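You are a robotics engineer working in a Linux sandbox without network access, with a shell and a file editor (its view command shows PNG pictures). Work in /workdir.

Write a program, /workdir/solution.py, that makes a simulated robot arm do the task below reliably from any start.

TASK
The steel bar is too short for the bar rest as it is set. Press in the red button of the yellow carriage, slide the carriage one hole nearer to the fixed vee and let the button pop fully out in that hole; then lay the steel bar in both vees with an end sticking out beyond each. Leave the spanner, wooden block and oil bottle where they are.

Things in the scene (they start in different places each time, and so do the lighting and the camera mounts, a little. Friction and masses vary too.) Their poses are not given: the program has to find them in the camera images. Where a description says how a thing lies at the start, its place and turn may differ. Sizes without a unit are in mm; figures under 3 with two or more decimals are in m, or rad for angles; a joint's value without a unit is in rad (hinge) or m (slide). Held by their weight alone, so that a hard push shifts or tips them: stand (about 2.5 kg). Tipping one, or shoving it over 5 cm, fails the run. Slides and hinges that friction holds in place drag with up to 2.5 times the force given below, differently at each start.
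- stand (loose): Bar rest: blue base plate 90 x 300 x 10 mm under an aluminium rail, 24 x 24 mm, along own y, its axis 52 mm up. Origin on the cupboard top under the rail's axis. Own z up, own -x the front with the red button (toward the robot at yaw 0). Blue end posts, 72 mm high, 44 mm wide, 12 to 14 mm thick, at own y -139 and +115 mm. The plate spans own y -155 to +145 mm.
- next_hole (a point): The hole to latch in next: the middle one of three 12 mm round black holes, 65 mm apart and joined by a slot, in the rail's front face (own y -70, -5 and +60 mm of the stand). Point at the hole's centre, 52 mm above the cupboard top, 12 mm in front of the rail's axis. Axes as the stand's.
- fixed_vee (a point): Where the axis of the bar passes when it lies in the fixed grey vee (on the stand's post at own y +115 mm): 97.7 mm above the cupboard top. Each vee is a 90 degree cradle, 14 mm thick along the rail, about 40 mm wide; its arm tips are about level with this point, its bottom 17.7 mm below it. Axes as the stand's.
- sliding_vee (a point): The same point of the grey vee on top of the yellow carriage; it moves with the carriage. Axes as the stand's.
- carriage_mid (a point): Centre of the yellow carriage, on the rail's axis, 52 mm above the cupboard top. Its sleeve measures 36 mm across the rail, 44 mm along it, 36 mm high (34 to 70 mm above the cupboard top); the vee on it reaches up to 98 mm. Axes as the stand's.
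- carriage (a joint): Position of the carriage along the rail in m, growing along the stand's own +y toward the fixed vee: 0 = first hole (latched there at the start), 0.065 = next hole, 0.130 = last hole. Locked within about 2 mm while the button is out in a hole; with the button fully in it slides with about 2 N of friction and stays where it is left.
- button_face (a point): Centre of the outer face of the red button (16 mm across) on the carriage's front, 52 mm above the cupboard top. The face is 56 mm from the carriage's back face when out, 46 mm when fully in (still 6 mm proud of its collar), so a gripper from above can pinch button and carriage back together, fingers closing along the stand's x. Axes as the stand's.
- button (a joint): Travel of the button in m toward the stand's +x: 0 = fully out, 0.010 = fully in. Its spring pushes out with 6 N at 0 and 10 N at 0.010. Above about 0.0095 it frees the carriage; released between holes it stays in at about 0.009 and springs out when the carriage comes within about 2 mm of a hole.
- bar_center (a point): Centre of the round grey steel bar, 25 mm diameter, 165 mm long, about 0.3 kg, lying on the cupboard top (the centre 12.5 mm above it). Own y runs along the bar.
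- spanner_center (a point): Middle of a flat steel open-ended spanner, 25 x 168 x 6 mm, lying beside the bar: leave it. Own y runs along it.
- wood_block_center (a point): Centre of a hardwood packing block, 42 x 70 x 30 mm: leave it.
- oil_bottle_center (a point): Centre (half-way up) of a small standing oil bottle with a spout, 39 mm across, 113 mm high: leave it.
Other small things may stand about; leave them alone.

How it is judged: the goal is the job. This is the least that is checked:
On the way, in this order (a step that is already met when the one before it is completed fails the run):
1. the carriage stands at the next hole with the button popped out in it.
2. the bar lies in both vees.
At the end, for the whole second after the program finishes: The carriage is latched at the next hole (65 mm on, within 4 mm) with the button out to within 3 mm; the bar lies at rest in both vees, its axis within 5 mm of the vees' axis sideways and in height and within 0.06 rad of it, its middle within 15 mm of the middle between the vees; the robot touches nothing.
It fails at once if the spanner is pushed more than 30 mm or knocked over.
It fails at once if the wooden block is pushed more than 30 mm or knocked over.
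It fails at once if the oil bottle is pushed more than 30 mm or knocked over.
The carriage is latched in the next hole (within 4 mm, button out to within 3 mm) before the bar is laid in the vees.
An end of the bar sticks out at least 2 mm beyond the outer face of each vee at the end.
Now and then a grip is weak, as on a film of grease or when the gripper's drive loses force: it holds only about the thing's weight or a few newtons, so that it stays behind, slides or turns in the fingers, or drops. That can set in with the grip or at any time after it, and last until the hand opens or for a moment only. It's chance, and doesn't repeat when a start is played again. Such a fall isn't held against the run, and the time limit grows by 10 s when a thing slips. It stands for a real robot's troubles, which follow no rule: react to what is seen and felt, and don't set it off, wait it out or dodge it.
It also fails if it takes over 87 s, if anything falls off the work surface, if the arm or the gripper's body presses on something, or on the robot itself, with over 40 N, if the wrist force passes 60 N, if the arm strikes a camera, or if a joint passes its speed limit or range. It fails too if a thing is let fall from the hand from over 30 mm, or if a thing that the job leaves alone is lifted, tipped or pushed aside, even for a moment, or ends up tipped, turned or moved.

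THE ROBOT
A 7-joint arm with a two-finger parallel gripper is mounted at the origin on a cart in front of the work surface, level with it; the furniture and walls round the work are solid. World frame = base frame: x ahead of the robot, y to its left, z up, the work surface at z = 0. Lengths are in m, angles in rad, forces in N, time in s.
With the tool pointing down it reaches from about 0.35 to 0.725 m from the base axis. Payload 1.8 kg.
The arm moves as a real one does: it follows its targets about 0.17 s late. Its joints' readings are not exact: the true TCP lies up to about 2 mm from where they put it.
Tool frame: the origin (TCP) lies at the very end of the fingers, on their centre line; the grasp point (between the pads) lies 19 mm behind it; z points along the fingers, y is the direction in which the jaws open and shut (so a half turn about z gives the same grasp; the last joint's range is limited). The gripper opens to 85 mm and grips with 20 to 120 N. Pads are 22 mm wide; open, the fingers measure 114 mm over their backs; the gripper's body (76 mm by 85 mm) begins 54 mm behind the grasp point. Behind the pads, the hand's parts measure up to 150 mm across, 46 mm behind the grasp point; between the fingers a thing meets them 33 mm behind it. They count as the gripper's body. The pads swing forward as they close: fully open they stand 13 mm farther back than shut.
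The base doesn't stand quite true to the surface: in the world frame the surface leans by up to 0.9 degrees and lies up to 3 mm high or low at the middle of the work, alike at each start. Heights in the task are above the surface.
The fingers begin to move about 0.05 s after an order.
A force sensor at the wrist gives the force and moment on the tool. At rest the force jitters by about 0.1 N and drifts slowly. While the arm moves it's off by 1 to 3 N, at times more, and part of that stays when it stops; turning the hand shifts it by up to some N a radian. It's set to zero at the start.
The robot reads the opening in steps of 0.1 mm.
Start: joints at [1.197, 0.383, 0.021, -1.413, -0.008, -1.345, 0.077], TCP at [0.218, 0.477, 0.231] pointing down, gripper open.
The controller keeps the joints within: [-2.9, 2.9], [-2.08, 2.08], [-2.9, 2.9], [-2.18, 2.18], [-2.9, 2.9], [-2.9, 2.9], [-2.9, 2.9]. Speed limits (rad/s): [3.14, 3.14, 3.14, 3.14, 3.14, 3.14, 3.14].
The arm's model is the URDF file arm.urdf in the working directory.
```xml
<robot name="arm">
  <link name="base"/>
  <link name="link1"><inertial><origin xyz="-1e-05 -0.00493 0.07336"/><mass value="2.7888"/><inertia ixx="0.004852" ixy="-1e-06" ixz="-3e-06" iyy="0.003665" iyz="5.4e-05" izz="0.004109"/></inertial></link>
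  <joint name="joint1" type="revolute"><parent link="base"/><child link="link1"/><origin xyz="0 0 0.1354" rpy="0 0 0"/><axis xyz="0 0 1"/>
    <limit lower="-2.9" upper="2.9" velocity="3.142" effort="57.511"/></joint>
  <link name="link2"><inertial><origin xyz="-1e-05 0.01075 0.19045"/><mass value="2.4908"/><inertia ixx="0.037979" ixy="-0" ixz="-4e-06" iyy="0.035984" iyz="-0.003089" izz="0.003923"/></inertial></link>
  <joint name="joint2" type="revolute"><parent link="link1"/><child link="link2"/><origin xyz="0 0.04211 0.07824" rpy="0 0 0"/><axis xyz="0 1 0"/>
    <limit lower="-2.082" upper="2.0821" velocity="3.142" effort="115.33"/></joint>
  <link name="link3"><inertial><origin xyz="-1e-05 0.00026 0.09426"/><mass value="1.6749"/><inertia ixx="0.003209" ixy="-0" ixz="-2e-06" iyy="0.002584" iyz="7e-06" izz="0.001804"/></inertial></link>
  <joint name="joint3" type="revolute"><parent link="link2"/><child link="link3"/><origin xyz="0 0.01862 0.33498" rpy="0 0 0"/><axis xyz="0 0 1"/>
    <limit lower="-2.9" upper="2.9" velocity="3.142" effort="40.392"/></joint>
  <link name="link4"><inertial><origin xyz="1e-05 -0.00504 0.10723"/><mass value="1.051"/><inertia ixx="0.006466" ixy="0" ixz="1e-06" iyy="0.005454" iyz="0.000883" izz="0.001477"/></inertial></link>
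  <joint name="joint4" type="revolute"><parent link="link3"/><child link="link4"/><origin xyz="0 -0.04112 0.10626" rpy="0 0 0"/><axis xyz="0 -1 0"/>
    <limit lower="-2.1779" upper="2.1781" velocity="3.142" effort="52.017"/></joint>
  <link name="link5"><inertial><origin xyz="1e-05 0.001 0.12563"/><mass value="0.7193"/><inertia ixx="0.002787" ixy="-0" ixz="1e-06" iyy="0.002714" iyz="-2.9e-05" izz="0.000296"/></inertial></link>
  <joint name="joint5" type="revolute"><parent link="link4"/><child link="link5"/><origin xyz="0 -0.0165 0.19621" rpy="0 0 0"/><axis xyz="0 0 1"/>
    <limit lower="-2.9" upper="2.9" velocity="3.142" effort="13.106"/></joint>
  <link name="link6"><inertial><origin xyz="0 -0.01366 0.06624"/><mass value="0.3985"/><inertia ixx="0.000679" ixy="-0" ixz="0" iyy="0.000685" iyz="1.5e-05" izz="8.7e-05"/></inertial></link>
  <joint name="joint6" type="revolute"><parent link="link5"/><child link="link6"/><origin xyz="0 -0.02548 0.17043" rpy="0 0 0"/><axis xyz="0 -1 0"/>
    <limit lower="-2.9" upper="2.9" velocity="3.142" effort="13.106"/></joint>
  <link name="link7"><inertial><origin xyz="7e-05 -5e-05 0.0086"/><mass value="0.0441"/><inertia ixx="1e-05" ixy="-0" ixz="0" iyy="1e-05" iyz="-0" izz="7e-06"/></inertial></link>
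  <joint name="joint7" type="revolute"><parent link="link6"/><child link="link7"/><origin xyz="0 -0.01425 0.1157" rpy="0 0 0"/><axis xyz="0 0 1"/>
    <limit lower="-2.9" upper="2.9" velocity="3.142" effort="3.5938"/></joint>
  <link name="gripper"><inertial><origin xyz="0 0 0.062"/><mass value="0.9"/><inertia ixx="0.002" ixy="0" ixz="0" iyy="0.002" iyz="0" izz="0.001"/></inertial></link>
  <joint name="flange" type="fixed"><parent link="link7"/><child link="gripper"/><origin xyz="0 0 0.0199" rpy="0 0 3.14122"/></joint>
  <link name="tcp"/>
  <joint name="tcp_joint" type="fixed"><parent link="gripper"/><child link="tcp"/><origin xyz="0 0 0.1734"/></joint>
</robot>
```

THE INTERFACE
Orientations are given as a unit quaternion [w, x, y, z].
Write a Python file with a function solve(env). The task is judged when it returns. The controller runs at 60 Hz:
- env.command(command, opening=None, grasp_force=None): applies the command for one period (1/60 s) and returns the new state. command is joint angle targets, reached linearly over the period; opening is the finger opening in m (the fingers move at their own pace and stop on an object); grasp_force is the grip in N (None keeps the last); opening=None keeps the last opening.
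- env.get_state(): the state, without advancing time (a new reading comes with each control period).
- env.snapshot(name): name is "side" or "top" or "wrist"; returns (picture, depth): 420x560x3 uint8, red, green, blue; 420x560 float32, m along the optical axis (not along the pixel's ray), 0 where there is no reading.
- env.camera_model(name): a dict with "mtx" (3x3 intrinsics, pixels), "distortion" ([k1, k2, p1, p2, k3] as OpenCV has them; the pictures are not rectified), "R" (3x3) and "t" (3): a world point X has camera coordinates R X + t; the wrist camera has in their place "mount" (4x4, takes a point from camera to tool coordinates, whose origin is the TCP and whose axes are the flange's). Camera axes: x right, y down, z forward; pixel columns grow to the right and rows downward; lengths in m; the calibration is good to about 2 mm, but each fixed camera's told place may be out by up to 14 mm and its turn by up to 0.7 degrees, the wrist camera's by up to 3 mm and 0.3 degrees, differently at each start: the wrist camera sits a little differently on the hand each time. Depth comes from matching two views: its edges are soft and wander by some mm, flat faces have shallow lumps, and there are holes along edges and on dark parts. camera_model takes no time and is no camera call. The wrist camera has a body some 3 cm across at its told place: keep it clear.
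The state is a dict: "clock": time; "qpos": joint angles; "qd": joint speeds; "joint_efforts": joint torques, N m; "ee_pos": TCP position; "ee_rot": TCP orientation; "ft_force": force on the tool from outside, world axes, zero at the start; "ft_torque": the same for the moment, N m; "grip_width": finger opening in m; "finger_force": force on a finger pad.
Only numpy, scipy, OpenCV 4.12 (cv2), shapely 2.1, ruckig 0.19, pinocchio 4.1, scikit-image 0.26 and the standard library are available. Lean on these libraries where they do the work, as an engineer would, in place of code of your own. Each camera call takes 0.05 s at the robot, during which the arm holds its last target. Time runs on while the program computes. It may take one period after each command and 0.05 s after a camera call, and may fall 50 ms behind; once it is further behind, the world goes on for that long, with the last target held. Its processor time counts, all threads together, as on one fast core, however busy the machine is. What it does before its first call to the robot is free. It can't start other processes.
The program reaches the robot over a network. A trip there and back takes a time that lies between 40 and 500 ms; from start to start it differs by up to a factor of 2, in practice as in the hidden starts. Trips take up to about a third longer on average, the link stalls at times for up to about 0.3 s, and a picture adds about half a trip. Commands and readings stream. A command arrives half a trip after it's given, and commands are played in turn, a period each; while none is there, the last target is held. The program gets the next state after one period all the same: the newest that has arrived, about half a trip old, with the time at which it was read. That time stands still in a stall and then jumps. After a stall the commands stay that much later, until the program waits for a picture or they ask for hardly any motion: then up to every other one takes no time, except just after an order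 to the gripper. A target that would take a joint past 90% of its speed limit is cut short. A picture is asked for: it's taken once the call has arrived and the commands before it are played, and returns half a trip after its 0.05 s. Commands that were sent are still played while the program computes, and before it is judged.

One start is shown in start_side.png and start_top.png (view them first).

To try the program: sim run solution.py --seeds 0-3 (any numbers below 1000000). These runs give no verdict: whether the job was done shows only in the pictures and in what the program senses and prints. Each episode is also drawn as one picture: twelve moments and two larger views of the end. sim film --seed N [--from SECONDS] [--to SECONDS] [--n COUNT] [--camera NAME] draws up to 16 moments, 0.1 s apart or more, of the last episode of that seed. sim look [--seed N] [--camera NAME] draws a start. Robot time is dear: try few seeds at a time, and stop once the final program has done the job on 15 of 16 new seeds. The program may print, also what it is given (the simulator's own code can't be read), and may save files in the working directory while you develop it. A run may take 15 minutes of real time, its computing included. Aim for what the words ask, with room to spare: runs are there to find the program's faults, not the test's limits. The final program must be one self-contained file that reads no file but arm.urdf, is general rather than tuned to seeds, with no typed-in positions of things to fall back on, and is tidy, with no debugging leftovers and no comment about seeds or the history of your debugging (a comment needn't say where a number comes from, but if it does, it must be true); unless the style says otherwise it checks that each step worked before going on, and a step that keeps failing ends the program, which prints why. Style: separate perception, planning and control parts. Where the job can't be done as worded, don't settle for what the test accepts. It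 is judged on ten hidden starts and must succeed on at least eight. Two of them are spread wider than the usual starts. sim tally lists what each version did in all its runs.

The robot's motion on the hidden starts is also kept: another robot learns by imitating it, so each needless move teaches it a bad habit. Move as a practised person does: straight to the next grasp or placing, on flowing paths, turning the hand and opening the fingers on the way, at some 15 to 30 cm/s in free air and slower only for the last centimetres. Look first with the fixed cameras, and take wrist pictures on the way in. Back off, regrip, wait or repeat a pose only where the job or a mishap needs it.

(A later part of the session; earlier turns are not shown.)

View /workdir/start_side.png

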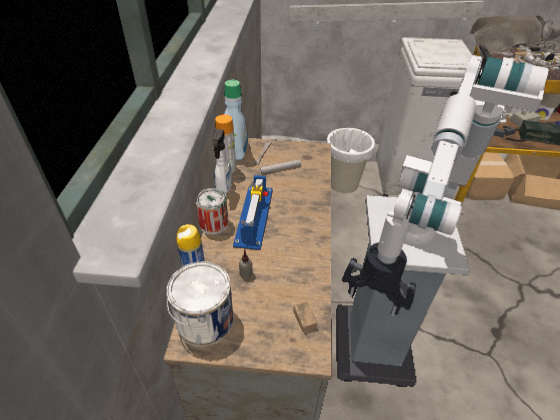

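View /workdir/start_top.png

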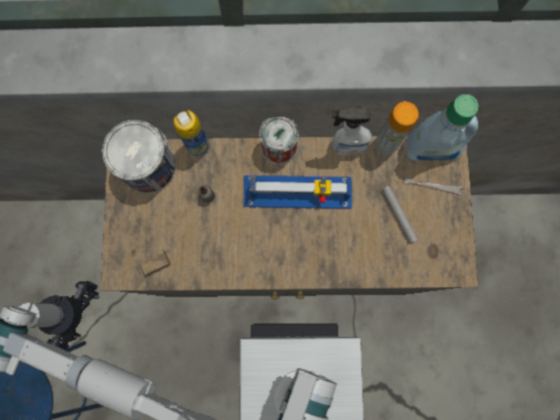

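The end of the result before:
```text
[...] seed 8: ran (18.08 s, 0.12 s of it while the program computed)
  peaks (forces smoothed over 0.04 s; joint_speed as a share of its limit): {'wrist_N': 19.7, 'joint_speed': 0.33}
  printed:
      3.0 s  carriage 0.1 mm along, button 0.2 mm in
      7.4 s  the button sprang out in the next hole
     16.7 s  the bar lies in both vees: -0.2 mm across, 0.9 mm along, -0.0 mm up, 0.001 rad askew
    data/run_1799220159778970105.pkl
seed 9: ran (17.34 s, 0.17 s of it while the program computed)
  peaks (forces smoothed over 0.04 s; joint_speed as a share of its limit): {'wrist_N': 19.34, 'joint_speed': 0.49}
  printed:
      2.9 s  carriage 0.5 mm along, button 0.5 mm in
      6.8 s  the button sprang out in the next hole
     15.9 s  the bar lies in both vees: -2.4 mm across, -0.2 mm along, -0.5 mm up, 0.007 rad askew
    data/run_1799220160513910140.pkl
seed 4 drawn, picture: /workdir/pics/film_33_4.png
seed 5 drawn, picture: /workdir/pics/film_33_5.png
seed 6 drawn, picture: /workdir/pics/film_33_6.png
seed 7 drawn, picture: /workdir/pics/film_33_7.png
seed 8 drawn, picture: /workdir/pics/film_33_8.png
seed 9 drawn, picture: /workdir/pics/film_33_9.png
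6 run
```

```bash
cd /workdir; python3 dev/log.py data/run_1799220139197054517.pkl 4 7.6 5; cat > dev/pf.py <<'E'
from lib import *
ims=[]
for f in sorted(glob.glob('data/run_*'))[-int(sys.argv[1]):]:
    d=load(f);P=[];n=len(d['pics'])
    for i in(1,n-2,n-1):
        v,h,g,im=wview(d,i);p=fit_plate(v,g.pose)
        if i==1:p0=p
        else: ims.append(im[:,140:460,::-1])
        P.append(None if p is None else (np.r_[to_local(p0,p.translation),pin.log3(p0.rotation.T@p.rotation)]*1e3).round(1).tolist())
    b=measure_bar(v,g)[0]
    print(f[-10:],P[1:],(to_local(p0,b.centre)*1e3).round(1))
cv2.imwrite('pics/m.png',np.vstack([np.hstack(ims[0::2]),np.hstack(ims[1::2])]))
E
python3 dev/pf.py 6
```

View /workdir/pics/m.png

```text
4.00 cmd [ -4.9 -70.3  48.3] act [ -7.1 -69.8  56.7] F [0.4 0.4 0.5] M [0.01 0.01 0.  ] 0.068 68.0 0.0
4.12 cmd [ -4.9 -70.3  48.3] act [ -5.8 -70.   51.4] F [-0.4 -0.6  0.2] M [ 0.01 -0.01 -0.  ] 0.0 68.0 0.0
4.19 cmd [ -4.9 -70.3  48.3] act [ -5.3 -70.2  49.6] F [-0.1 -0.4  0.3] M [-0.    0.01  0.  ] 0.0 68.0 0.0
4.28 cmd [ -4.9 -70.3  48.3] act [ -9.  -70.   48.4] F [-6.9 -1.3  5.6] M [-0.27  1.35  0.02] 0.0 58.6 3.1
4.36 cmd [ -4.9 -70.3  48.3] act [ -6.  -69.8  49.2] F [1.9 0.5 9.8] M [-0.03  0.16 -0.12] 0.0 47.6 11.1
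4.44 cmd [ -4.9 -70.3  48.3] act [ -4.9 -69.8  49.6] F [ 1.   2.7 14.6] M [ 0.34  0.84 -0.  ] 0.0 44.9 40.0
4.52 cmd [ -4.9 -70.   47.7] act [ -4.9 -69.8  49.6] F [ 1.5 -0.4 12.3] M [-0.16  0.78 -0.11] 0.0 44.9 40.6
4.61 cmd [ -4.9 -67.8  46.8] act [ -4.9 -69.8  49.6] F [ 0.7  2.1 13.7] M [ 0.21  0.83 -0.01] 0.0 44.9 40.2
4.68 cmd [ -4.9 -62.7  46.3] act [ -4.9 -69.8  49.6] F [ 1.5  0.8 12.5] M [-0.    0.81 -0.04] 0.0 44.9 40.5
4.78 cmd [ -4.9 -56.8  46.3] act [ -4.9 -69.8  49.6] F [ 0.8  1.4 13.7] M [ 0.12  0.86 -0.  ] 0.0 44.9 40.3
4.86 cmd [ -4.9 -51.   46.4] act [ -4.9 -69.8  49.5] F [-1.9 -0.2 19.1] M [-0.13  1.25 -0.02] 0.0 44.9 40.3
4.94 cmd [ -4.9 -44.9  46.4] act [ -4.8 -69.8  49.5] F [-5.7 -1.5 23.9] M [-0.29  1.76 -0.01] 0.0 44.9 39.2
5.03 cmd [ -4.9 -37.2  46.4] act [ -4.8 -69.8  49.5] F [-8.1 -4.  25.2] M [-0.65  2.12 -0.04] 0.0 44.9 38.3
5.12 cmd [ -4.9 -28.1  46.4] act [ -4.9 -66.3  49.4] F [-8.8 -4.7 26.6] M [-0.78  2.21 -0.03] 0.0 44.9 38.1
5.19 cmd [ -5.  -20.5  46.4] act [ -4.9 -60.4  49.4] F [-8.6 -5.5 25.7] M [-0.77  2.22 -0.01] 0.0 44.9 38.1
5.28 cmd [ -5.  -14.2  46.4] act [ -4.9 -53.6  49.4] F [-9.  -5.9 25.9] M [-0.81  2.28 -0.01] 0.0 44.9 37.9
5.35 cmd [-5.  -8.3 46.4] act [ -4.9 -46.1  49.4] F [-8.7 -6.  25.2] M [-0.81  2.26  0.  ] 0.0 44.9 37.9
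5.44 cmd [-5.  -2.4 46.4] act [ -5.  -37.2  49.3] F [-9.1 -4.5 25.4] M [-0.81  2.28  0.01] 0.0 44.9 37.8
5.53 cmd [-5.   2.2 46.4] act [ -5.  -29.3  49.3] F [-9.5 -4.3 26.2] M [-0.8   2.28  0.02] 0.0 44.9 37.8
5.60 cmd [-5.   4.3 46.4] act [ -5.  -24.2  49.3] F [-9.1 -4.9 24.2] M [-0.83  2.29  0.04] 0.0 44.9 37.7
5.70 cmd [-5.   4.5 46.4] act [ -5.1 -16.8  49.3] F [-8.5 -4.9 24.1] M [-0.82  2.28  0.03] 0.0 44.9 37.7
5.78 cmd [-5.   4.2 46.4] act [ -5.1 -11.9  49.3] F [-9.2 -4.5 24.4] M [-0.8   2.19  0.01] 0.0 44.9 37.9
5.86 cmd [-5.   4.9 46.4] act [-5.1 -7.8 49.3] F [-7.9 -4.  23.9] M [-0.75  2.08 -0.03] 0.0 44.9 38.4
5.94 cmd [-5.   5.4 46.4] act [-5.1 -5.9 49.3] F [-7.6 -4.3 22.7] M [-0.73  2.07 -0.03] 0.0 44.9 38.5
6.03 cmd [-5.   6.1 46.4] act [-5.1 -5.6 49.3] F [-8.  -4.4 23.9] M [-0.76  2.15 -0.  ] 0.0 44.9 38.2
6.11 cmd [-5.   6.3 46.4] act [-5.1 -5.6 49.3] F [-8.5 -4.7 24.2] M [-0.8   2.21  0.02] 0.0 44.9 37.9
6.19 cmd [-5.   6.3 46.4] act [-5.1 -5.  49.3] F [-8.5 -4.4 23.9] M [-0.78  2.19  0.02] 0.0 44.9 38.0
6.28 cmd [-5.   6.3 46.4] act [-5.1 -4.4 49.2] F [-8.6 -4.6 24.1] M [-0.78  2.19  0.03] 0.0 44.9 38.0
6.36 cmd [-5.  -4.9 48.4] act [-5.1 -4.2 49.2] F [-8.6 -4.3 24.2] M [-0.77  2.19  0.02] 0.068 44.9 38.0
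6.44 cmd [-5.  -4.9 48.4] act [-5.1 -4.  49.3] F [-8.5 -4.2 24. ] M [-0.77  2.19  0.02] 0.068 44.9 38.0
6.53 cmd [-5.  -4.9 48.4] act [-6.6 -3.6 48. ] F [-6.4 -3.  10.9] M [-0.53  1.42 -0.01] 0.068 49.6 5.4
6.61 cmd [-5.  -4.9 48.4] act [-8.1 -2.  45.7] F [-0.6  0.8  1.1] M [0.07 0.11 0.  ] 0.068 60.4 0.0
6.69 cmd [-5.  -4.9 49.6] act [-4.1 -4.2 46.4] F [ 0.3 -0.1  0.3] M [-0.04 -0.03  0.  ] 0.068 67.9 0.0
6.78 cmd [-5.  -4.9 55. ] act [-4.2 -7.6 46.4] F [ 0.3 -0.8  0.1] M [-0.02 -0.03  0.01] 0.068 68.0 0.0
6.86 cmd [-5.  -4.9 66.3] act [-4.2 -7.2 47.2] F [0.5 0.3 0.7] M [0.03 0.   0.  ] 0.068 68.0 0.0
6.94 cmd [-5.1 -5.  83.2] act [-4.8 -5.8 48.8] F [-0.2 -0.5  0.6] M [0.   0.   0.02] 0.068 68.0 0.0
7.03 cmd [ -5.3  -5.1 105.1] act [-6.3 -5.6 53. ] F [-0.4  0.5  0.2] M [-0.01  0.   -0.  ] 0.068 68.0 0.0
7.08 cmd [ -5.3  -5.6 129.4] act [-8.2 -6.5 59. ] F [-0.8  0.2  0.1] M [ 0.03  0.02 -0.01] 0.068 68.0 0.0
7.20 cmd [ -4.8 -33.6 135.8] act [-7.2 -6.3 79.3] F [-0.3 -0.3  0.8] M [0.03 0.01 0.  ] 0.068 68.0 0.0
7.28 cmd [ -4.3 -57.8 137.6] act [-6.6 -5.8 95.2] F [1.  1.  1.4] M [ 0.01 -0.01 -0.  ] 0.068 68.0 0.0
7.37 cmd [ -3.8 -81.9 138.2] act [ -7.1  -6.4 115.9] F [0.4 3.7 1.8] M [ 0.18 -0.01  0.02] 0.068 68.0 0.0
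7.42 cmd [  -3.3 -105.9  138. ] act [ -8.  -13.5 124.1] F [-2.3  1.9  0.5] M [ 0.16  0.12 -0.01] 0.068 68.0 0.0
7.53 cmd [  -2.8 -129.9  137.1] act [ -2.  -41.6 135.2] F [0.8 0.2 1.3] M [ 0.06 -0.05  0.  ] 0.068 68.0 0.0
494490.pkl [[0.0, 0.8, -1.1, 1.0, 3.2, -3.1], None] [ 0.1 56.8 97.7]
054517.pkl [[0.9, -0.6, -0.5, -2.3, 2.0, 1.7], [-0.2, -1.1, 0.6, -1.3, 2.3, -1.3]] [ 0.1 54.4 97.3]
796907.pkl [[-0.8, 1.1, -1.5, 7.4, -0.5, -3.7], [-0.6, 0.9, -0.5, 5.8, -1.3, 0.8]] [-0.6 55.9 97.5]
810250.pkl [[-0.7, 2.9, -1.1, 6.9, -0.6, -4.3], None] [-0.8 57.5 98.2]
970105.pkl [[-0.7, -1.0, -0.7, -1.4, 1.4, -6.2], [-0.9, -1.7, 0.1, -1.2, 0.9, -5.6]] [-0.7 54.3 97.7]
910140.pkl [[2.1, -4.3, 0.0, -10.8, -0.8, -3.8], None] [-0.1 51.6 96.6]
```

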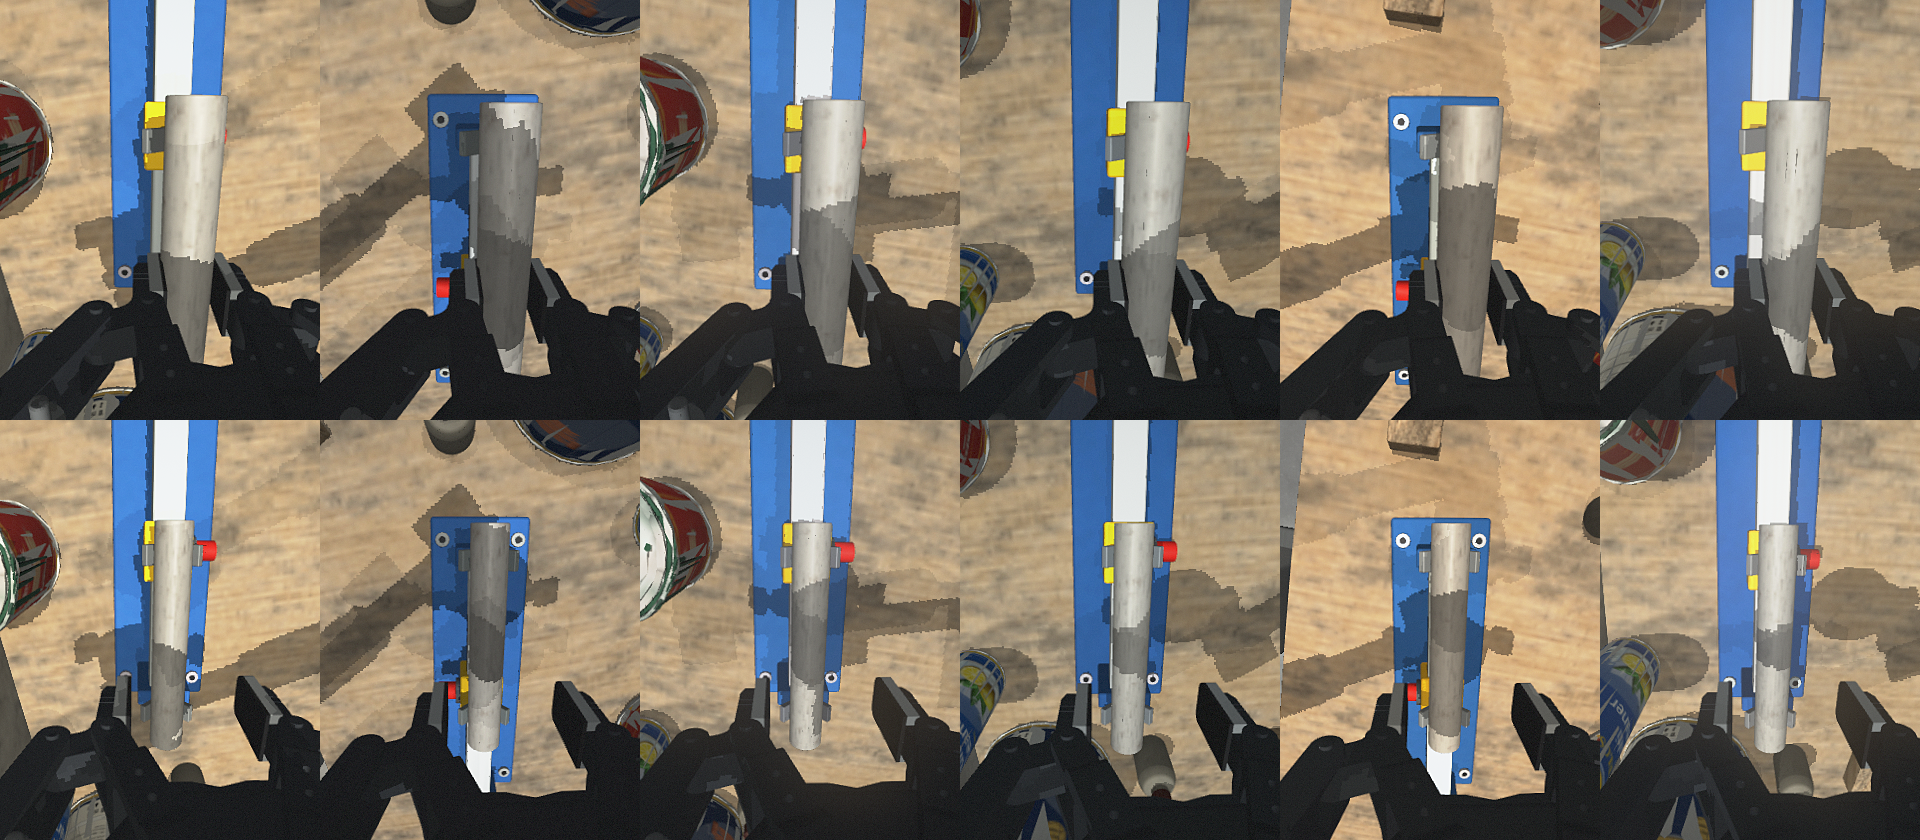

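```bash
cd /workdir; cat > dev/still.py <<'E'
from lib import *
arm=Arm()
for f in sorted(glob.glob('data/run_*'))[-int(sys.argv[1]):]:
    d=pickle.load(open(f,'rb'));o=[]
    for n,_,s,k,_ in d['pics'][1:]:
        J=pin.computeFrameJacobian(arm.model,arm.data,s['qpos'],arm.tcp,pin.LOCAL_WORLD_ALIGNED);v=J@s['qd']
        o.append('v%3.0f w%3.0f e%s'%(np.linalg.norm(v[:3])*1e3,np.linalg.norm(v[3:])*1e3,((s['ee_pos']-arm.forward(d['log'][k-1][0]).translation)*1e3).round(1)))
    print(f[-10:],' | '.join(o))
E
python3 dev/still.py 6; python3 dev/log.py data/run_1799220160513910140.pkl 12.4 15.2 4
```

```text
494490.pkl v  9 w  8 e[-1.3  1.   0. ] | v 12 w 11 e[0.4 1.7 0.8] | v  5 w 10 e[-0.7 -0.3 -0. ] | v 11 w  6 e[-0.4  0.5 -1.8]
054517.pkl v 10 w 15 e[-1.5  0.7  0. ] | v 28 w 79 e[1.8 3.2 0.3] | v  6 w  4 e[-0.2 -1.1  0.4] | v  4 w  3 e[-0.2  0.1 -0.7]
796907.pkl v 12 w 28 e[-0.7  1.8 -0.1] | v 25 w 38 e[2.  2.5 0.6] | v  6 w  7 e[-0.4 -0.7  0.4] | v  4 w  2 e[-0.3  0.1 -0.9]
810250.pkl v 12 w 15 e[-1.3  2.4  0. ] | v 19 w 31 e[1.7 2.3 0.4] | v  8 w 39 e[-0.2 -1.8  0.5] | v  8 w  4 e[-0.4  0.5 -1.3]
970105.pkl v 72 w203 e[-1.3  0.8 -0.1] | v  9 w 17 e[1.  1.7 0.4] | v 10 w 12 e[-0.8 -0.8 -0.1] | v  6 w  8 e[-0.2 -0.4 -0.8]
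910140.pkl v  6 w  9 e[-1.   1.3 -0.2] | v 12 w 19 e[1.  1.6 0.9] | v 18 w 55 e[-1.  -1.4 -0.5] | v  9 w 10 e[ 0.1 -0.7 -1. ]
12.45 cmd [-31.  -55.3 143.2] act [ -54.6 -133.6  140.1] F [-3.  -1.  -2.6] M [-0.2   0.    0.05] 0.0 23.1 50.6
12.52 cmd [-27.  -39.7 142.9] act [ -50.4 -125.5  141.1] F [-1.7 -2.5 -3.8] M [-0.16 -0.03 -0.01] 0.0 23.1 50.6
12.59 cmd [-23.  -24.1 142.3] act [ -46.4 -109.9  142. ] F [-1.5 -1.4 -3.6] M [-0.12 -0.03  0.05] 0.0 23.1 50.6
12.65 cmd [-18.9  -8.5 141.4] act [-43.1 -93.2 141.9] F [-1.8 -1.4 -3.3] M [-0.13  0.02  0.04] 0.0 23.1 50.6
12.72 cmd [-15.    7.1 140.3] act [-37.9 -71.4 141.6] F [-0.1  0.6 -5.4] M [ 0.18 -0.15  0.04] 0.0 23.1 50.6
12.79 cmd [-11.1  22.1 139. ] act [-33.9 -52.3 141.6] F [-3.3  0.7 -5.7] M [0.2  0.03 0.06] 0.0 23.1 50.6
12.86 cmd [ -7.7  35.2 137.6] act [-29.8 -40.8 141.5] F [-1.8 -1.6 -2.2] M [-0.13 -0.04  0.04] 0.0 23.1 50.6
12.93 cmd [ -5.1  45.4 136.4] act [-25.9 -26.  140.7] F [-1.8 -0.1 -3. ] M [ 0.07 -0.    0.03] 0.0 23.1 50.6
12.97 cmd [ -3.2  52.6 135.6] act [-22.6 -16.  140.1] F [-2.2 -1.  -2.5] M [-0.12 -0.05  0.04] 0.0 23.1 50.6
13.05 cmd [ -2.1  57.  135. ] act [-18.2   1.9 138.9] F [-2.5  0.3 -2.5] M [-0.   -0.04  0.04] 0.0 23.1 50.6
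13.12 cmd [ -1.6  58.7 134.8] act [-14.2  18.  137.5] F [-3.5 -0.4 -2.8] M [ 0.02 -0.02  0.05] 0.0 23.1 50.6
13.18 cmd [ -1.6  58.8 134.8] act [-11.3  32.8 136.4] F [-3.9 -1.1 -2. ] M [-0.02 -0.06  0.04] 0.0 23.1 50.6
13.26 cmd [ -1.6  58.6 134.8] act [ -9.7  45.9 134.7] F [-2.2 -0.2 -3.5] M [0.14 0.03 0.03] 0.0 23.1 50.6
13.32 cmd [ -1.6  58.6 134.8] act [ -7.4  50.5 134.1] F [-2.1 -0.2 -2.7] M [ 0.05 -0.05  0.04] 0.0 23.1 50.6
13.38 cmd [ -1.6  58.6 134.8] act [ -5.9  54.1 133.8] F [-2.4 -0.3 -3.2] M [-0.01 -0.08  0.03] 0.0 23.1 50.6
13.61 cmd [ -1.6  58.5 134.7] act [ -2.5  57.1 134.4] F [-2.  -0.  -3.3] M [-0.05 -0.05  0.04] 0.0 23.1 50.6
13.62 cmd [ -1.5  58.3 133.6] act [ -2.4  57.2 134.4] F [-2.2  0.3 -3.2] M [-0.02 -0.04  0.04] 0.0 23.1 50.6
13.74 cmd [ -0.9  57.4 129.9] act [ -1.5  56.1 134.5] F [-2.1 -0.1 -3.6] M [-0.03 -0.04  0.04] 0.0 23.1 50.6
13.82 cmd [ -0.2  56.2 123.6] act [ -1.1  55.9 134.6] F [-2.5  0.  -3.5] M [ 0.01 -0.02  0.02] 0.0 23.1 50.6
13.88 cmd [  0.3  55.3 116.3] act [ -1.1  56.1 134.5] F [-2.1 -0.1 -2.7] M [-0.03 -0.04  0.03] 0.0 23.1 50.6
13.94 cmd [  0.4  55.1 109.4] act [ -1.7  56.9 133.7] F [-2.7 -0.  -2.9] M [ 0.02 -0.01  0.04] 0.0 23.1 50.6
14.00 cmd [  0.4  55.2 104.4] act [ -1.7  57.1 132.1] F [-4.3 -0.4 -2.2] M [-0.08  0.15  0.04] 0.0 23.1 50.6
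14.07 cmd [  0.4  55.2 101.2] act [  1.7  58.3 127.9] F [-2.7  0.7 -1.9] M [ 0.   -0.04  0.04] 0.0 23.1 50.6
14.15 cmd [ 0.4 55.2 98.1] act [  1.8  58.4 120.6] F [-2.5  0.3 -2.6] M [-0.02 -0.01  0.04] 0.0 23.1 50.6
14.21 cmd [ 0.4 55.2 94.7] act [  0.1  58.1 114.4] F [-3.  -0.1 -3.2] M [0.03 0.01 0.04] 0.0 23.1 50.6
14.28 cmd [ 0.4 55.3 91.4] act [ -1.   57.2 108.7] F [-3.2  0.1 -4. ] M [-0.03  0.07  0.04] 0.0 23.1 50.6
14.33 cmd [ 0.4 55.3 89.3] act [ -0.5  56.9 104.9] F [-2.1  0.2 -3.2] M [ 0.   -0.02  0.04] 0.0 23.1 50.6
14.42 cmd [ 0.4 55.3 89.3] act [ -0.   56.8 100.2] F [-1.8  0.2 -3.4] M [ 0.02 -0.02  0.03] 0.0 23.1 50.6
14.47 cmd [ 0.4 55.3 89.5] act [ 0.  56.6 97.2] F [-2.6 -0.1 -3.5] M [ 0.01 -0.02  0.04] 0.0 23.1 50.6
14.54 cmd [ 0.4 55.3 89.5] act [ 0.1 56.1 93.9] F [-1.6  0.5 -3.5] M [ 0.   -0.03  0.04] 0.0 23.1 50.6
14.61 cmd [ 0.4 55.3 89.5] act [ 0.1 55.8 91.5] F [-1.9 -0.1 -3.6] M [ 0.01 -0.    0.03] 0.052 23.1 50.6
14.68 cmd [ 0.4 55.3 89.5] act [ 0.2 55.4 90.5] F [-2.4 -0.1 -3. ] M [0.02 0.   0.04] 0.052 23.1 50.6
14.74 cmd [ 0.4 55.3 89.5] act [ 0.6 54.8 90.6] F [-2.1 -0.2 -0.8] M [0.02 0.07 0.04] 0.052 30.3 0.6
14.80 cmd [ 0.4 55.3 89.9] act [ 1.4 54.5 90.5] F [-2.3 -0.3 -0.2] M [-0.02 -0.04  0.04] 0.052 38.9 0.0
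14.88 cmd [ 0.4 55.3 92.3] act [ 1.9 54.3 90.7] F [-2.4 -0.1  1. ] M [-0.02 -0.03  0.05] 0.052 50.9 0.0
14.95 cmd [ 0.4 55.2 98. ] act [ 1.7 54.6 90.5] F [-2.4  0.4  0.2] M [0.04 0.   0.04] 0.052 52.0 0.0
15.01 cmd [  0.3  55.2 107.4] act [ 1.9 54.  90.6] F [-2.   0.2  0.3] M [-0.01 -0.03  0.03] 0.052 52.0 0.0
15.07 cmd [  0.3  55.2 119.3] act [ 1.6 54.  90.6] F [-2.4  0.9 -0. ] M [ 0.02 -0.03  0.04] 0.052 52.0 0.0
15.13 cmd [  0.3  55.2 132.2] act [-1.2 53.  91.2] F [-2.   0.3 -0.4] M [-0.01 -0.02  0.04] 0.052 52.0 0.0
```

```bash
cd /workdir; PYTHONPATH=dev python3 - <<'E'
from ed import Ed
with Ed() as rep:
    def block(a,b,new):
        i=rep.s.index(a);j=rep.s.index(b,i);rep.s=rep.s[:i]+new+rep.s[j:]
    rep("import BSpline","import BSpline, CubicHermiteSpline")
    rep("from scipy.spatial.transform import Rotation\n","")
    block("def tool_pose(","@dataclass\nclass Stand","")
    block("    def look_close(","# ------------------------------------------------------------------- the job",'''    def look_close(self):
        """A wrist view, and the hand's pose when it was taken."""
        self.hold(self.SERVO_LAG)
        before = self.state
        picture, depth = self.env.snapshot("wrist")
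        self.state = self.env.get_state()
        self.link_delay = max(self.state["clock"] - before["clock"] - self.EXPOSURE, 0.0)
        self.longest_stall = 0.0
        if not self.mount_checked:
            self.mount = shifted(self.mount, mount_correction(picture, depth, self.rays["wrist"],
                                                              self.mount, self.width))
            self.mount_checked = True
        hand = self.arm.forward(self._joints_at_picture(before, self.state))
        return View(picture, depth, self.rays["wrist"], hand * self.mount), hand

    def _joints_at_picture(self, before, after):
        """The arm is still settling, so interpolate; a third of the link's delay follows the exposure."""
        if after["clock"] - before["clock"] < self.EXPOSURE:
            return np.array(after["qpos"])
        motion = CubicHermiteSpline(*([state[key] for state in (before, after)] for key in ("clock", "qpos", "qd")))
        return motion(after["clock"] - self.EXPOSURE - self.link_delay / 3)


''')
    rep("    SERVO_LAG = 0.17\n","    SERVO_LAG, EXPOSURE = 0.17, 0.05\n")
    rep("# a trip there and back, as the last picture showed it","# what the link added to the last picture's time")
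    rep("def fit_plate(view, guess):\n    \"\"\"The stand's pose from the outline of its plate in a close view, or None.\"\"\"",
        "def fit_plate(view, guess, need_end=True):\n    \"\"\"The stand's pose from its plate's outline in a close view, or None.\n\n    Without need_end, the guess's place along the rail is kept if neither end of the plate shows.\n    \"\"\"")
    rep("    if len(shifts) < 15:\n        return None","    if len(shifts) < 15:\n        return None if need_end else pose")
    rep("fit_plate(view, self.stand.pose)","fit_plate(view, self.stand.pose, need_end=False)")
    rep("(0.5 * climb, 1.1 * climb)","(0.1 * climb, 1.4 * climb)")
    rep("def drag(self, direction, distance, lean, force_limit, abort):","def drag(self, direction, distance, unloaded, force_limit, abort):")
    rep('''along a direction, leaning on it by the offset `lean`.
''','''along a direction; `unloaded` is the force read before the grip.

        The hand leans on the slide, which holds its base down and keeps the servos' load steady.''')
    rep('''load steady.
        Under a steady load the servos act as soft springs and the hand trails its target by up
        to 2 cm. That give is estimated from the target that was in force when each reading was
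        taken, and added to the target. Returns None, or "contact" or "abort" as follow does.
''','''load steady.
        The servos then act as soft springs and the hand trails its target by up to 2 cm. That give
        is estimated from the target that was in force when each reading was taken, and added to
        the target. Returns None, or "contact" or "abort" as follow does.
''')
    rep('''        tare = np.array(self.state["ft_force"])
        plan =''','''        plan =''')
    rep('targets, give, moved, outcome = [], 0.0, 0.0, "contact"','targets, give, lean, moved, outcome = [], 0.0, 0.001, 0.0, "contact"')
    rep("+ min(1, index * PERIOD / 0.2) * lean","- lean * UP")
    rep('''            if abs((self.state["ft_force"] - tare) @ direction) > force_limit:''','''            force = self.state["ft_force"] - unloaded
            if abs(force @ direction) > force_limit:''')
    rep('''PERIOD / 0.12
''','''PERIOD / 0.12
            lean = np.clip(lean + self.LEAN_GAIN * (self.LEAN_FORCE - force[2]) * PERIOD, 0.0, 0.003)
''')
    rep("4.0, 0.035\n","4.0, 0.035\n    LEAN_FORCE, LEAN_GAIN = 15.0, 0.0002\n")
    rep("abs(way), -self.LEAN * UP, force","abs(way), unloaded, force")
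    rep("        if not self.grip(self.PINCH_FORCE",'        unloaded = np.array(robot.state["ft_force"])\n        if not self.grip(self.PINCH_FORCE')
    block("    LEAN = ","    PLACE_HOVER","")
E
python3 - <<'E'
s=open('dev/lib.py').read()
s=s.replace("h=tool_pose(s)","b=d['log'][k-1][2];r=Robot.__new__(Robot);r.link_delay=s['clock']-b['clock']-.05;h=ARM.forward(r._joints_at_picture(b,s))").replace("def load","ARM=Arm()\ndef load")
open('dev/lib.py','w').write(s)
E
sed -i 's/fit_plate(v,g.pose)/fit_plate(v,g.pose,False)/' dev/pf.py; python3 dev/pf.py 6
```

```text
494490.pkl [[1.0, 0.5, -1.2, 1.3, 2.5, -0.3], [1.1, 0.8, -1.4, 1.1, 2.1, 1.6]] [ 1.3 56.8 96.4]
054517.pkl [[1.6, -1.9, 0.0, 0.1, 0.7, 1.1], [1.7, -1.2, 0.0, -0.8, 0.4, -0.5]] [ 1.7 54.3 96.8]
796907.pkl [[-0.1, 2.3, -1.0, 9.1, -1.5, -0.2], [0.2, 2.1, -0.9, 7.6, -1.8, 2.0]] [ 0.1 57.  97.2]
810250.pkl [[2.1, -0.8, -0.6, 6.0, -3.4, 0.3], [2.0, 0.7, -1.1, 4.7, -3.0, -0.4]] [ 1.8 55.3 97. ]
970105.pkl [[-1.1, -3.7, -1.0, 5.4, 1.8, -17.7], [-0.1, -4.1, -0.6, 3.1, 0.9, -15.3]] [ 0.6 51.5 97.2]
910140.pkl [[0.6, -2.3, -0.8, -6.0, 1.9, -0.2], [0.2, -4.4, -1.0, -4.7, 2.4, -0.6]] [ 0.5 51.2 96.2]
```

```bash
cd /workdir; cat > dev/x.py <<'E'
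from lib import *
d=load('data/run_1799220159778970105.pkl');n,_,s,k,_=d['pics'][1];q=d['log'][k-1][0]
for i in range(k-8,k):
    b=d['log'][i][2];print(b['clock'],((b['qpos']-q)*1e3).round(1),(b['qd']*1e3).round())
print('after',s['clock'],((s['qpos']-q)*1e3).round(1),(s['qd']*1e3).round())
for i in range(k,k+4):
    b=d['log'][i][2];print(b['clock'],((b['qpos']-q)*1e3).round(1),(b['qd']*1e3).round())
E
python3 dev/x.py; python3 dev/log.py data/run_1799220159778970105.pkl 2.2 7.6 6
```

```text
2.525 [ 32.  -17.3  -7.7 -14.   -3.1  -9.1  51.3] [ -67.   34.   12.   41.   43.   14. -120.]
2.5417 [ 30.8 -16.8  -7.5 -13.4  -1.1  -8.6  49.2] [ -76.   28.   22.   40.  174.   29. -122.]
2.5583 [ 29.5 -16.3  -6.7 -12.7   1.5  -8.3  47. ] [ -84.   32.   80.   39.  110.    6. -138.]
2.5917 [ 26.2 -14.7  -1.7 -11.2  -0.1  -9.8  41.8] [-108.   60.  214.   53. -146.  -91. -183.]
2.6167 [ 23.9 -13.1   3.1  -9.9  -1.4 -10.9  36.3] [  13.   81.   -3.   60.  239.  121. -275.]
2.6333 [ 23.8 -11.9   3.1  -9.1   3.3  -8.3  33.4] [ -23.   66.   43.   35.  226.  156. -190.]
2.65 [ 23.8 -10.7   3.4  -8.4   6.1  -5.9  30. ] [  20.   69.   10.   48.   73.  127. -182.]
2.6667 [23.4 -9.6  4.6 -7.7  5.6 -4.3 26.7] [ -71.   64.   85.   51.  -13.   79. -254.]
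after 2.9583 [-0.6 -0.5  3.  -0.9  0.  -3.1  0.8] [ 15.  -2.  19.   3. 202.  74. -14.]
2.975 [-0.2 -0.5  3.  -0.8  3.  -2.   0.6] [ 34.   6.   5.   6. 113.  60.  -5.]
2.9917 [ 0.6 -0.4  3.  -0.7  3.3 -1.2  0.5] [ 66.   9.  -3.   3. -75.  28. -11.]
3.0167 [ 2.4 -0.2  3.  -0.7 -0.4 -1.   0.2] [  72.    2.   -7.    4. -156.    4.  -10.]
3.0333 [ 3.5 -0.3  2.9 -0.6 -2.1 -0.8  0.1] [ 54.  -1. -10.  13. -29.  12.  -9.]
2.20 cmd [-12.9 -75.  144.6] act [-31.7 -13.5 160.3] F [ 2.  -0.8  0.9] M [-0.   -0.03  0.02] 0.068 68.0 0.0
2.20 cmd [-11.8 -78.6 143.5] act [-31.7 -13.5 160.3] F [ 2.  -0.8  0.9] M [-0.   -0.03  0.02] 0.068 68.0 0.0
2.44 cmd [-11.8 -78.5 143.6] act [-21.2 -62.4 147.7] F [ 2.6 -0.6  0.1] M [-0.04 -0.02  0.03] 0.068 68.0 0.0
2.52 cmd [-11.8 -78.4 143.6] act [-20.  -68.8 147. ] F [ 1.6 -2.   0.4] M [-0.11 -0.    0.03] 0.068 68.0 0.0
2.65 cmd [-11.8 -78.4 143.6] act [-16.4 -64.9 145.3] F [ 1.5  0.8 -0.8] M [ 0.12 -0.02  0.02] 0.068 68.0 0.0
3.05 cmd [-11.6 -77.9 142.5] act [-11.8 -75.7 143.6] F [ 0.9 -1.5  0.8] M [-0.03 -0.03  0.03] 0.068 68.0 0.0
3.14 cmd [-10.5 -75.1 136. ] act [-11.4 -75.6 143.5] F [1.6 0.3 0.8] M [ 0.02 -0.01  0.03] 0.068 68.0 0.0
3.25 cmd [ -8.7 -70.5 121.6] act [-11.5 -77.5 143.2] F [ 1.8 -0.5  0.3] M [0.   0.   0.02] 0.068 68.0 0.0
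3.33 cmd [ -7.7 -67.9 102.6] act [-10.5 -77.8 141.4] F [ 1.6 -0.6  0.3] M [-0.    0.04  0.03] 0.068 68.0 0.0
3.46 cmd [ -7.9 -68.3  84.1] act [ -5.9 -76.2 130.6] F [ 1.3 -0.5  1. ] M [-0.07 -0.    0.03] 0.068 68.0 0.0
3.55 cmd [ -7.8 -68.3  71. ] act [ -5.8 -71.8 116.2] F [1.7 0.1 0.1] M [-0.01 -0.01  0.02] 0.068 68.0 0.0
3.62 cmd [ -7.8 -68.3  64.6] act [ -5.4 -69.  104.4] F [ 1.6 -0.1  1.5] M [ 0.02 -0.01  0.02] 0.068 68.0 0.0
3.75 cmd [ -7.4 -68.3  60. ] act [ -5.4 -68.8  82.9] F [ 2.2 -1.1  0.2] M [ 0.02 -0.02  0.01] 0.068 68.0 0.0
3.84 cmd [ -6.5 -68.3  55.1] act [ -5.9 -69.8  74. ] F [ 2.7 -1.3  0.1] M [-0.01 -0.01  0.03] 0.068 68.0 0.0
3.93 cmd [ -4.8 -68.3  50.4] act [ -6.4 -70.2  68. ] F [ 2.4 -0.9 -0.1] M [-0.    0.    0.03] 0.068 68.0 0.0
4.05 cmd [ -3.6 -68.2  48.5] act [ -6.6 -69.1  61.7] F [1.5 0.3 0.7] M [ 0.   -0.    0.03] 0.068 68.0 0.0
4.15 cmd [ -3.8 -68.2  48.8] act [ -6.  -68.4  56.6] F [ 1.4 -0.6  0.3] M [0.   0.   0.03] 0.068 68.0 0.0
4.25 cmd [ -3.8 -68.2  48.8] act [ -4.9 -68.   52.1] F [ 2.  -0.5 -0. ] M [ 0.01 -0.02  0.03] 0.0 68.0 0.0
4.35 cmd [ -3.8 -68.2  48.8] act [ -4.5 -68.1  49.7] F [4.2 0.4 1.3] M [0.04 0.33 0.03] 0.0 65.6 2.1
4.45 cmd [ -3.8 -68.2  48.8] act [ -6.9 -68.3  49. ] F [-0.4  0.4  9.7] M [0.27 0.72 0.03] 0.0 51.3 6.8
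4.56 cmd [ -3.8 -68.2  48.8] act [ -4.2 -68.5  50.1] F [ 2.7 -0.7 15.3] M [ 0.04  0.78 -0.28] 0.0 44.9 40.8
4.65 cmd [ -3.8 -67.8  48. ] act [ -4.2 -68.4  50.1] F [ 2.   0.3 15.7] M [ 0.21  0.87 -0.17] 0.0 44.9 40.6
4.74 cmd [ -3.8 -63.9  47. ] act [ -4.1 -68.4  50.1] F [ 2.3  0.6 15.6] M [ 0.23  0.89 -0.16] 0.0 44.9 40.7
4.86 cmd [ -3.9 -57.2  46.9] act [ -4.1 -68.5  50.1] F [ 2.   0.2 15.6] M [ 0.16  0.91 -0.2 ] 0.0 44.9 40.6
4.96 cmd [ -3.9 -50.2  46.9] act [ -4.1 -68.4  50.1] F [ 0.5  0.5 16.7] M [ 0.19  1.18 -0.1 ] 0.0 44.9 40.4
5.05 cmd [ -3.9 -43.2  46.9] act [ -4.1 -68.4  50.1] F [ 0.9 -0.8 14.1] M [0.14 1.17 0.01] 0.0 44.9 40.4
5.15 cmd [ -4.  -36.   46.9] act [ -4.2 -68.5  50.1] F [ 0.7 -6.2 11. ] M [-0.35  1.24 -0.28] 0.0 44.9 39.6
5.26 cmd [ -4.  -28.4  46.9] act [ -4.2 -63.2  50. ] F [ 0.1 -5.2 12.1] M [-0.38  1.31 -0.24] 0.0 44.9 39.7
5.34 cmd [ -4.1 -21.5  46.9] act [ -4.2 -57.5  50. ] F [-1.6 -5.7 13.5] M [-0.4   1.43 -0.25] 0.0 44.9 39.7
5.43 cmd [ -4.1 -14.2  46.9] act [ -4.3 -51.   49.9] F [-1.5 -6.2 14.9] M [-0.43  1.54 -0.25] 0.0 44.9 39.6
5.55 cmd [-4.1 -7.3 46.9] act [ -4.3 -42.5  49.9] F [-1.7 -5.6 14.9] M [-0.42  1.57 -0.24] 0.0 44.9 39.8
5.64 cmd [-4.2 -3.1 46.9] act [ -4.4 -35.9  49.8] F [-1.2 -5.8 15. ] M [-0.42  1.49 -0.24] 0.0 44.9 40.0
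5.73 cmd [-4.2 -2.2 46.9] act [ -4.5 -29.4  49.8] F [-0.6 -5.3 15.3] M [-0.4   1.37 -0.25] 0.0 44.9 40.5
5.85 cmd [-4.2 -2.2 46.9] act [ -4.5 -22.3  49.7] F [ 0.8 -5.5 17.2] M [-0.37  1.26 -0.25] 0.0 44.9 41.0
5.95 cmd [-4.2 -0.7 46.9] act [ -4.5 -18.5  49.7] F [ 0.9 -5.2 17.2] M [-0.35  1.33 -0.24] 0.0 44.9 41.1
6.03 cmd [-4.2  2.6 46.9] act [ -4.5 -17.3  49.7] F [ 0.3 -5.6 17. ] M [-0.35  1.34 -0.25] 0.0 44.9 41.1
6.12 cmd [-4.2  6.3 46.9] act [ -4.6 -16.5  49.6] F [ 0.2 -6.  17.3] M [-0.37  1.37 -0.24] 0.0 44.9 41.1
6.24 cmd [-4.2  8.1 46.9] act [ -4.6 -14.2  49.6] F [-0.1 -5.6 17.5] M [-0.39  1.41 -0.24] 0.0 44.9 41.1
6.36 cmd [-4.2  7.5 46.9] act [ -4.6 -10.5  49.6] F [ 0.5 -4.9 17.2] M [-0.39  1.42 -0.24] 0.0 44.9 41.1
6.43 cmd [-4.2  5.7 46.9] act [-4.6 -8.3 49.6] F [-0.2 -5.3 17.6] M [-0.38  1.44 -0.23] 0.0 44.9 41.1
6.53 cmd [-4.2  5.3 46.9] act [-4.6 -6.9 49.6] F [ 0.  -5.4 17.2] M [-0.37  1.43 -0.23] 0.0 44.9 41.1
6.64 cmd [-4.2  7.1 46.9] act [-4.6 -6.9 49.6] F [-0.1 -5.2 17.5] M [-0.34  1.44 -0.22] 0.0 44.9 41.1
6.73 cmd [-4.2  9.4 46.9] act [-4.6 -6.9 49.6] F [-0.1 -5.3 17.4] M [-0.35  1.43 -0.23] 0.0 44.9 41.1
6.85 cmd [-4.2 10.4 46.9] act [-4.6 -6.9 49.6] F [-0.1 -5.3 17.4] M [-0.34  1.43 -0.24] 0.0 44.9 41.1
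6.95 cmd [-4.2  9.8 46.9] act [-4.6 -6.1 49.6] F [ 0.1 -5.5 17.5] M [-0.4   1.43 -0.24] 0.0 44.9 41.1
7.04 cmd [-4.2  8.2 46.9] act [-4.6 -4.7 49.6] F [-0.1 -4.7 17.3] M [-0.37  1.44 -0.24] 0.0 44.9 41.1
7.14 cmd [-4.1 -4.3 48.9] act [-4.6 -4.3 49.6] F [-0.3 -4.8 17.5] M [-0.36  1.44 -0.22] 0.068 44.9 41.1
7.24 cmd [-4.1 -4.3 48.9] act [-4.6 -4.3 49.6] F [-0.4 -4.7 17.7] M [-0.37  1.45 -0.24] 0.068 44.9 41.1
7.34 cmd [-4.1 -4.3 48.9] act [-6.8 -4.1 48.2] F [-4.6 -0.9  7.6] M [-0.1   1.36  0.02] 0.068 50.9 5.2
7.45 cmd [-4.1 -4.3 49.3] act [-5.  -2.8 47.5] F [ 1.7 -0.4 -0.6] M [-0.01 -0.04  0.03] 0.068 66.4 0.0
7.55 cmd [-4.1 -4.3 54. ] act [-6.2 -1.3 47.3] F [1.5 0.4 0.7] M [0.08 0.01 0.03] 0.068 68.0 0.0
```

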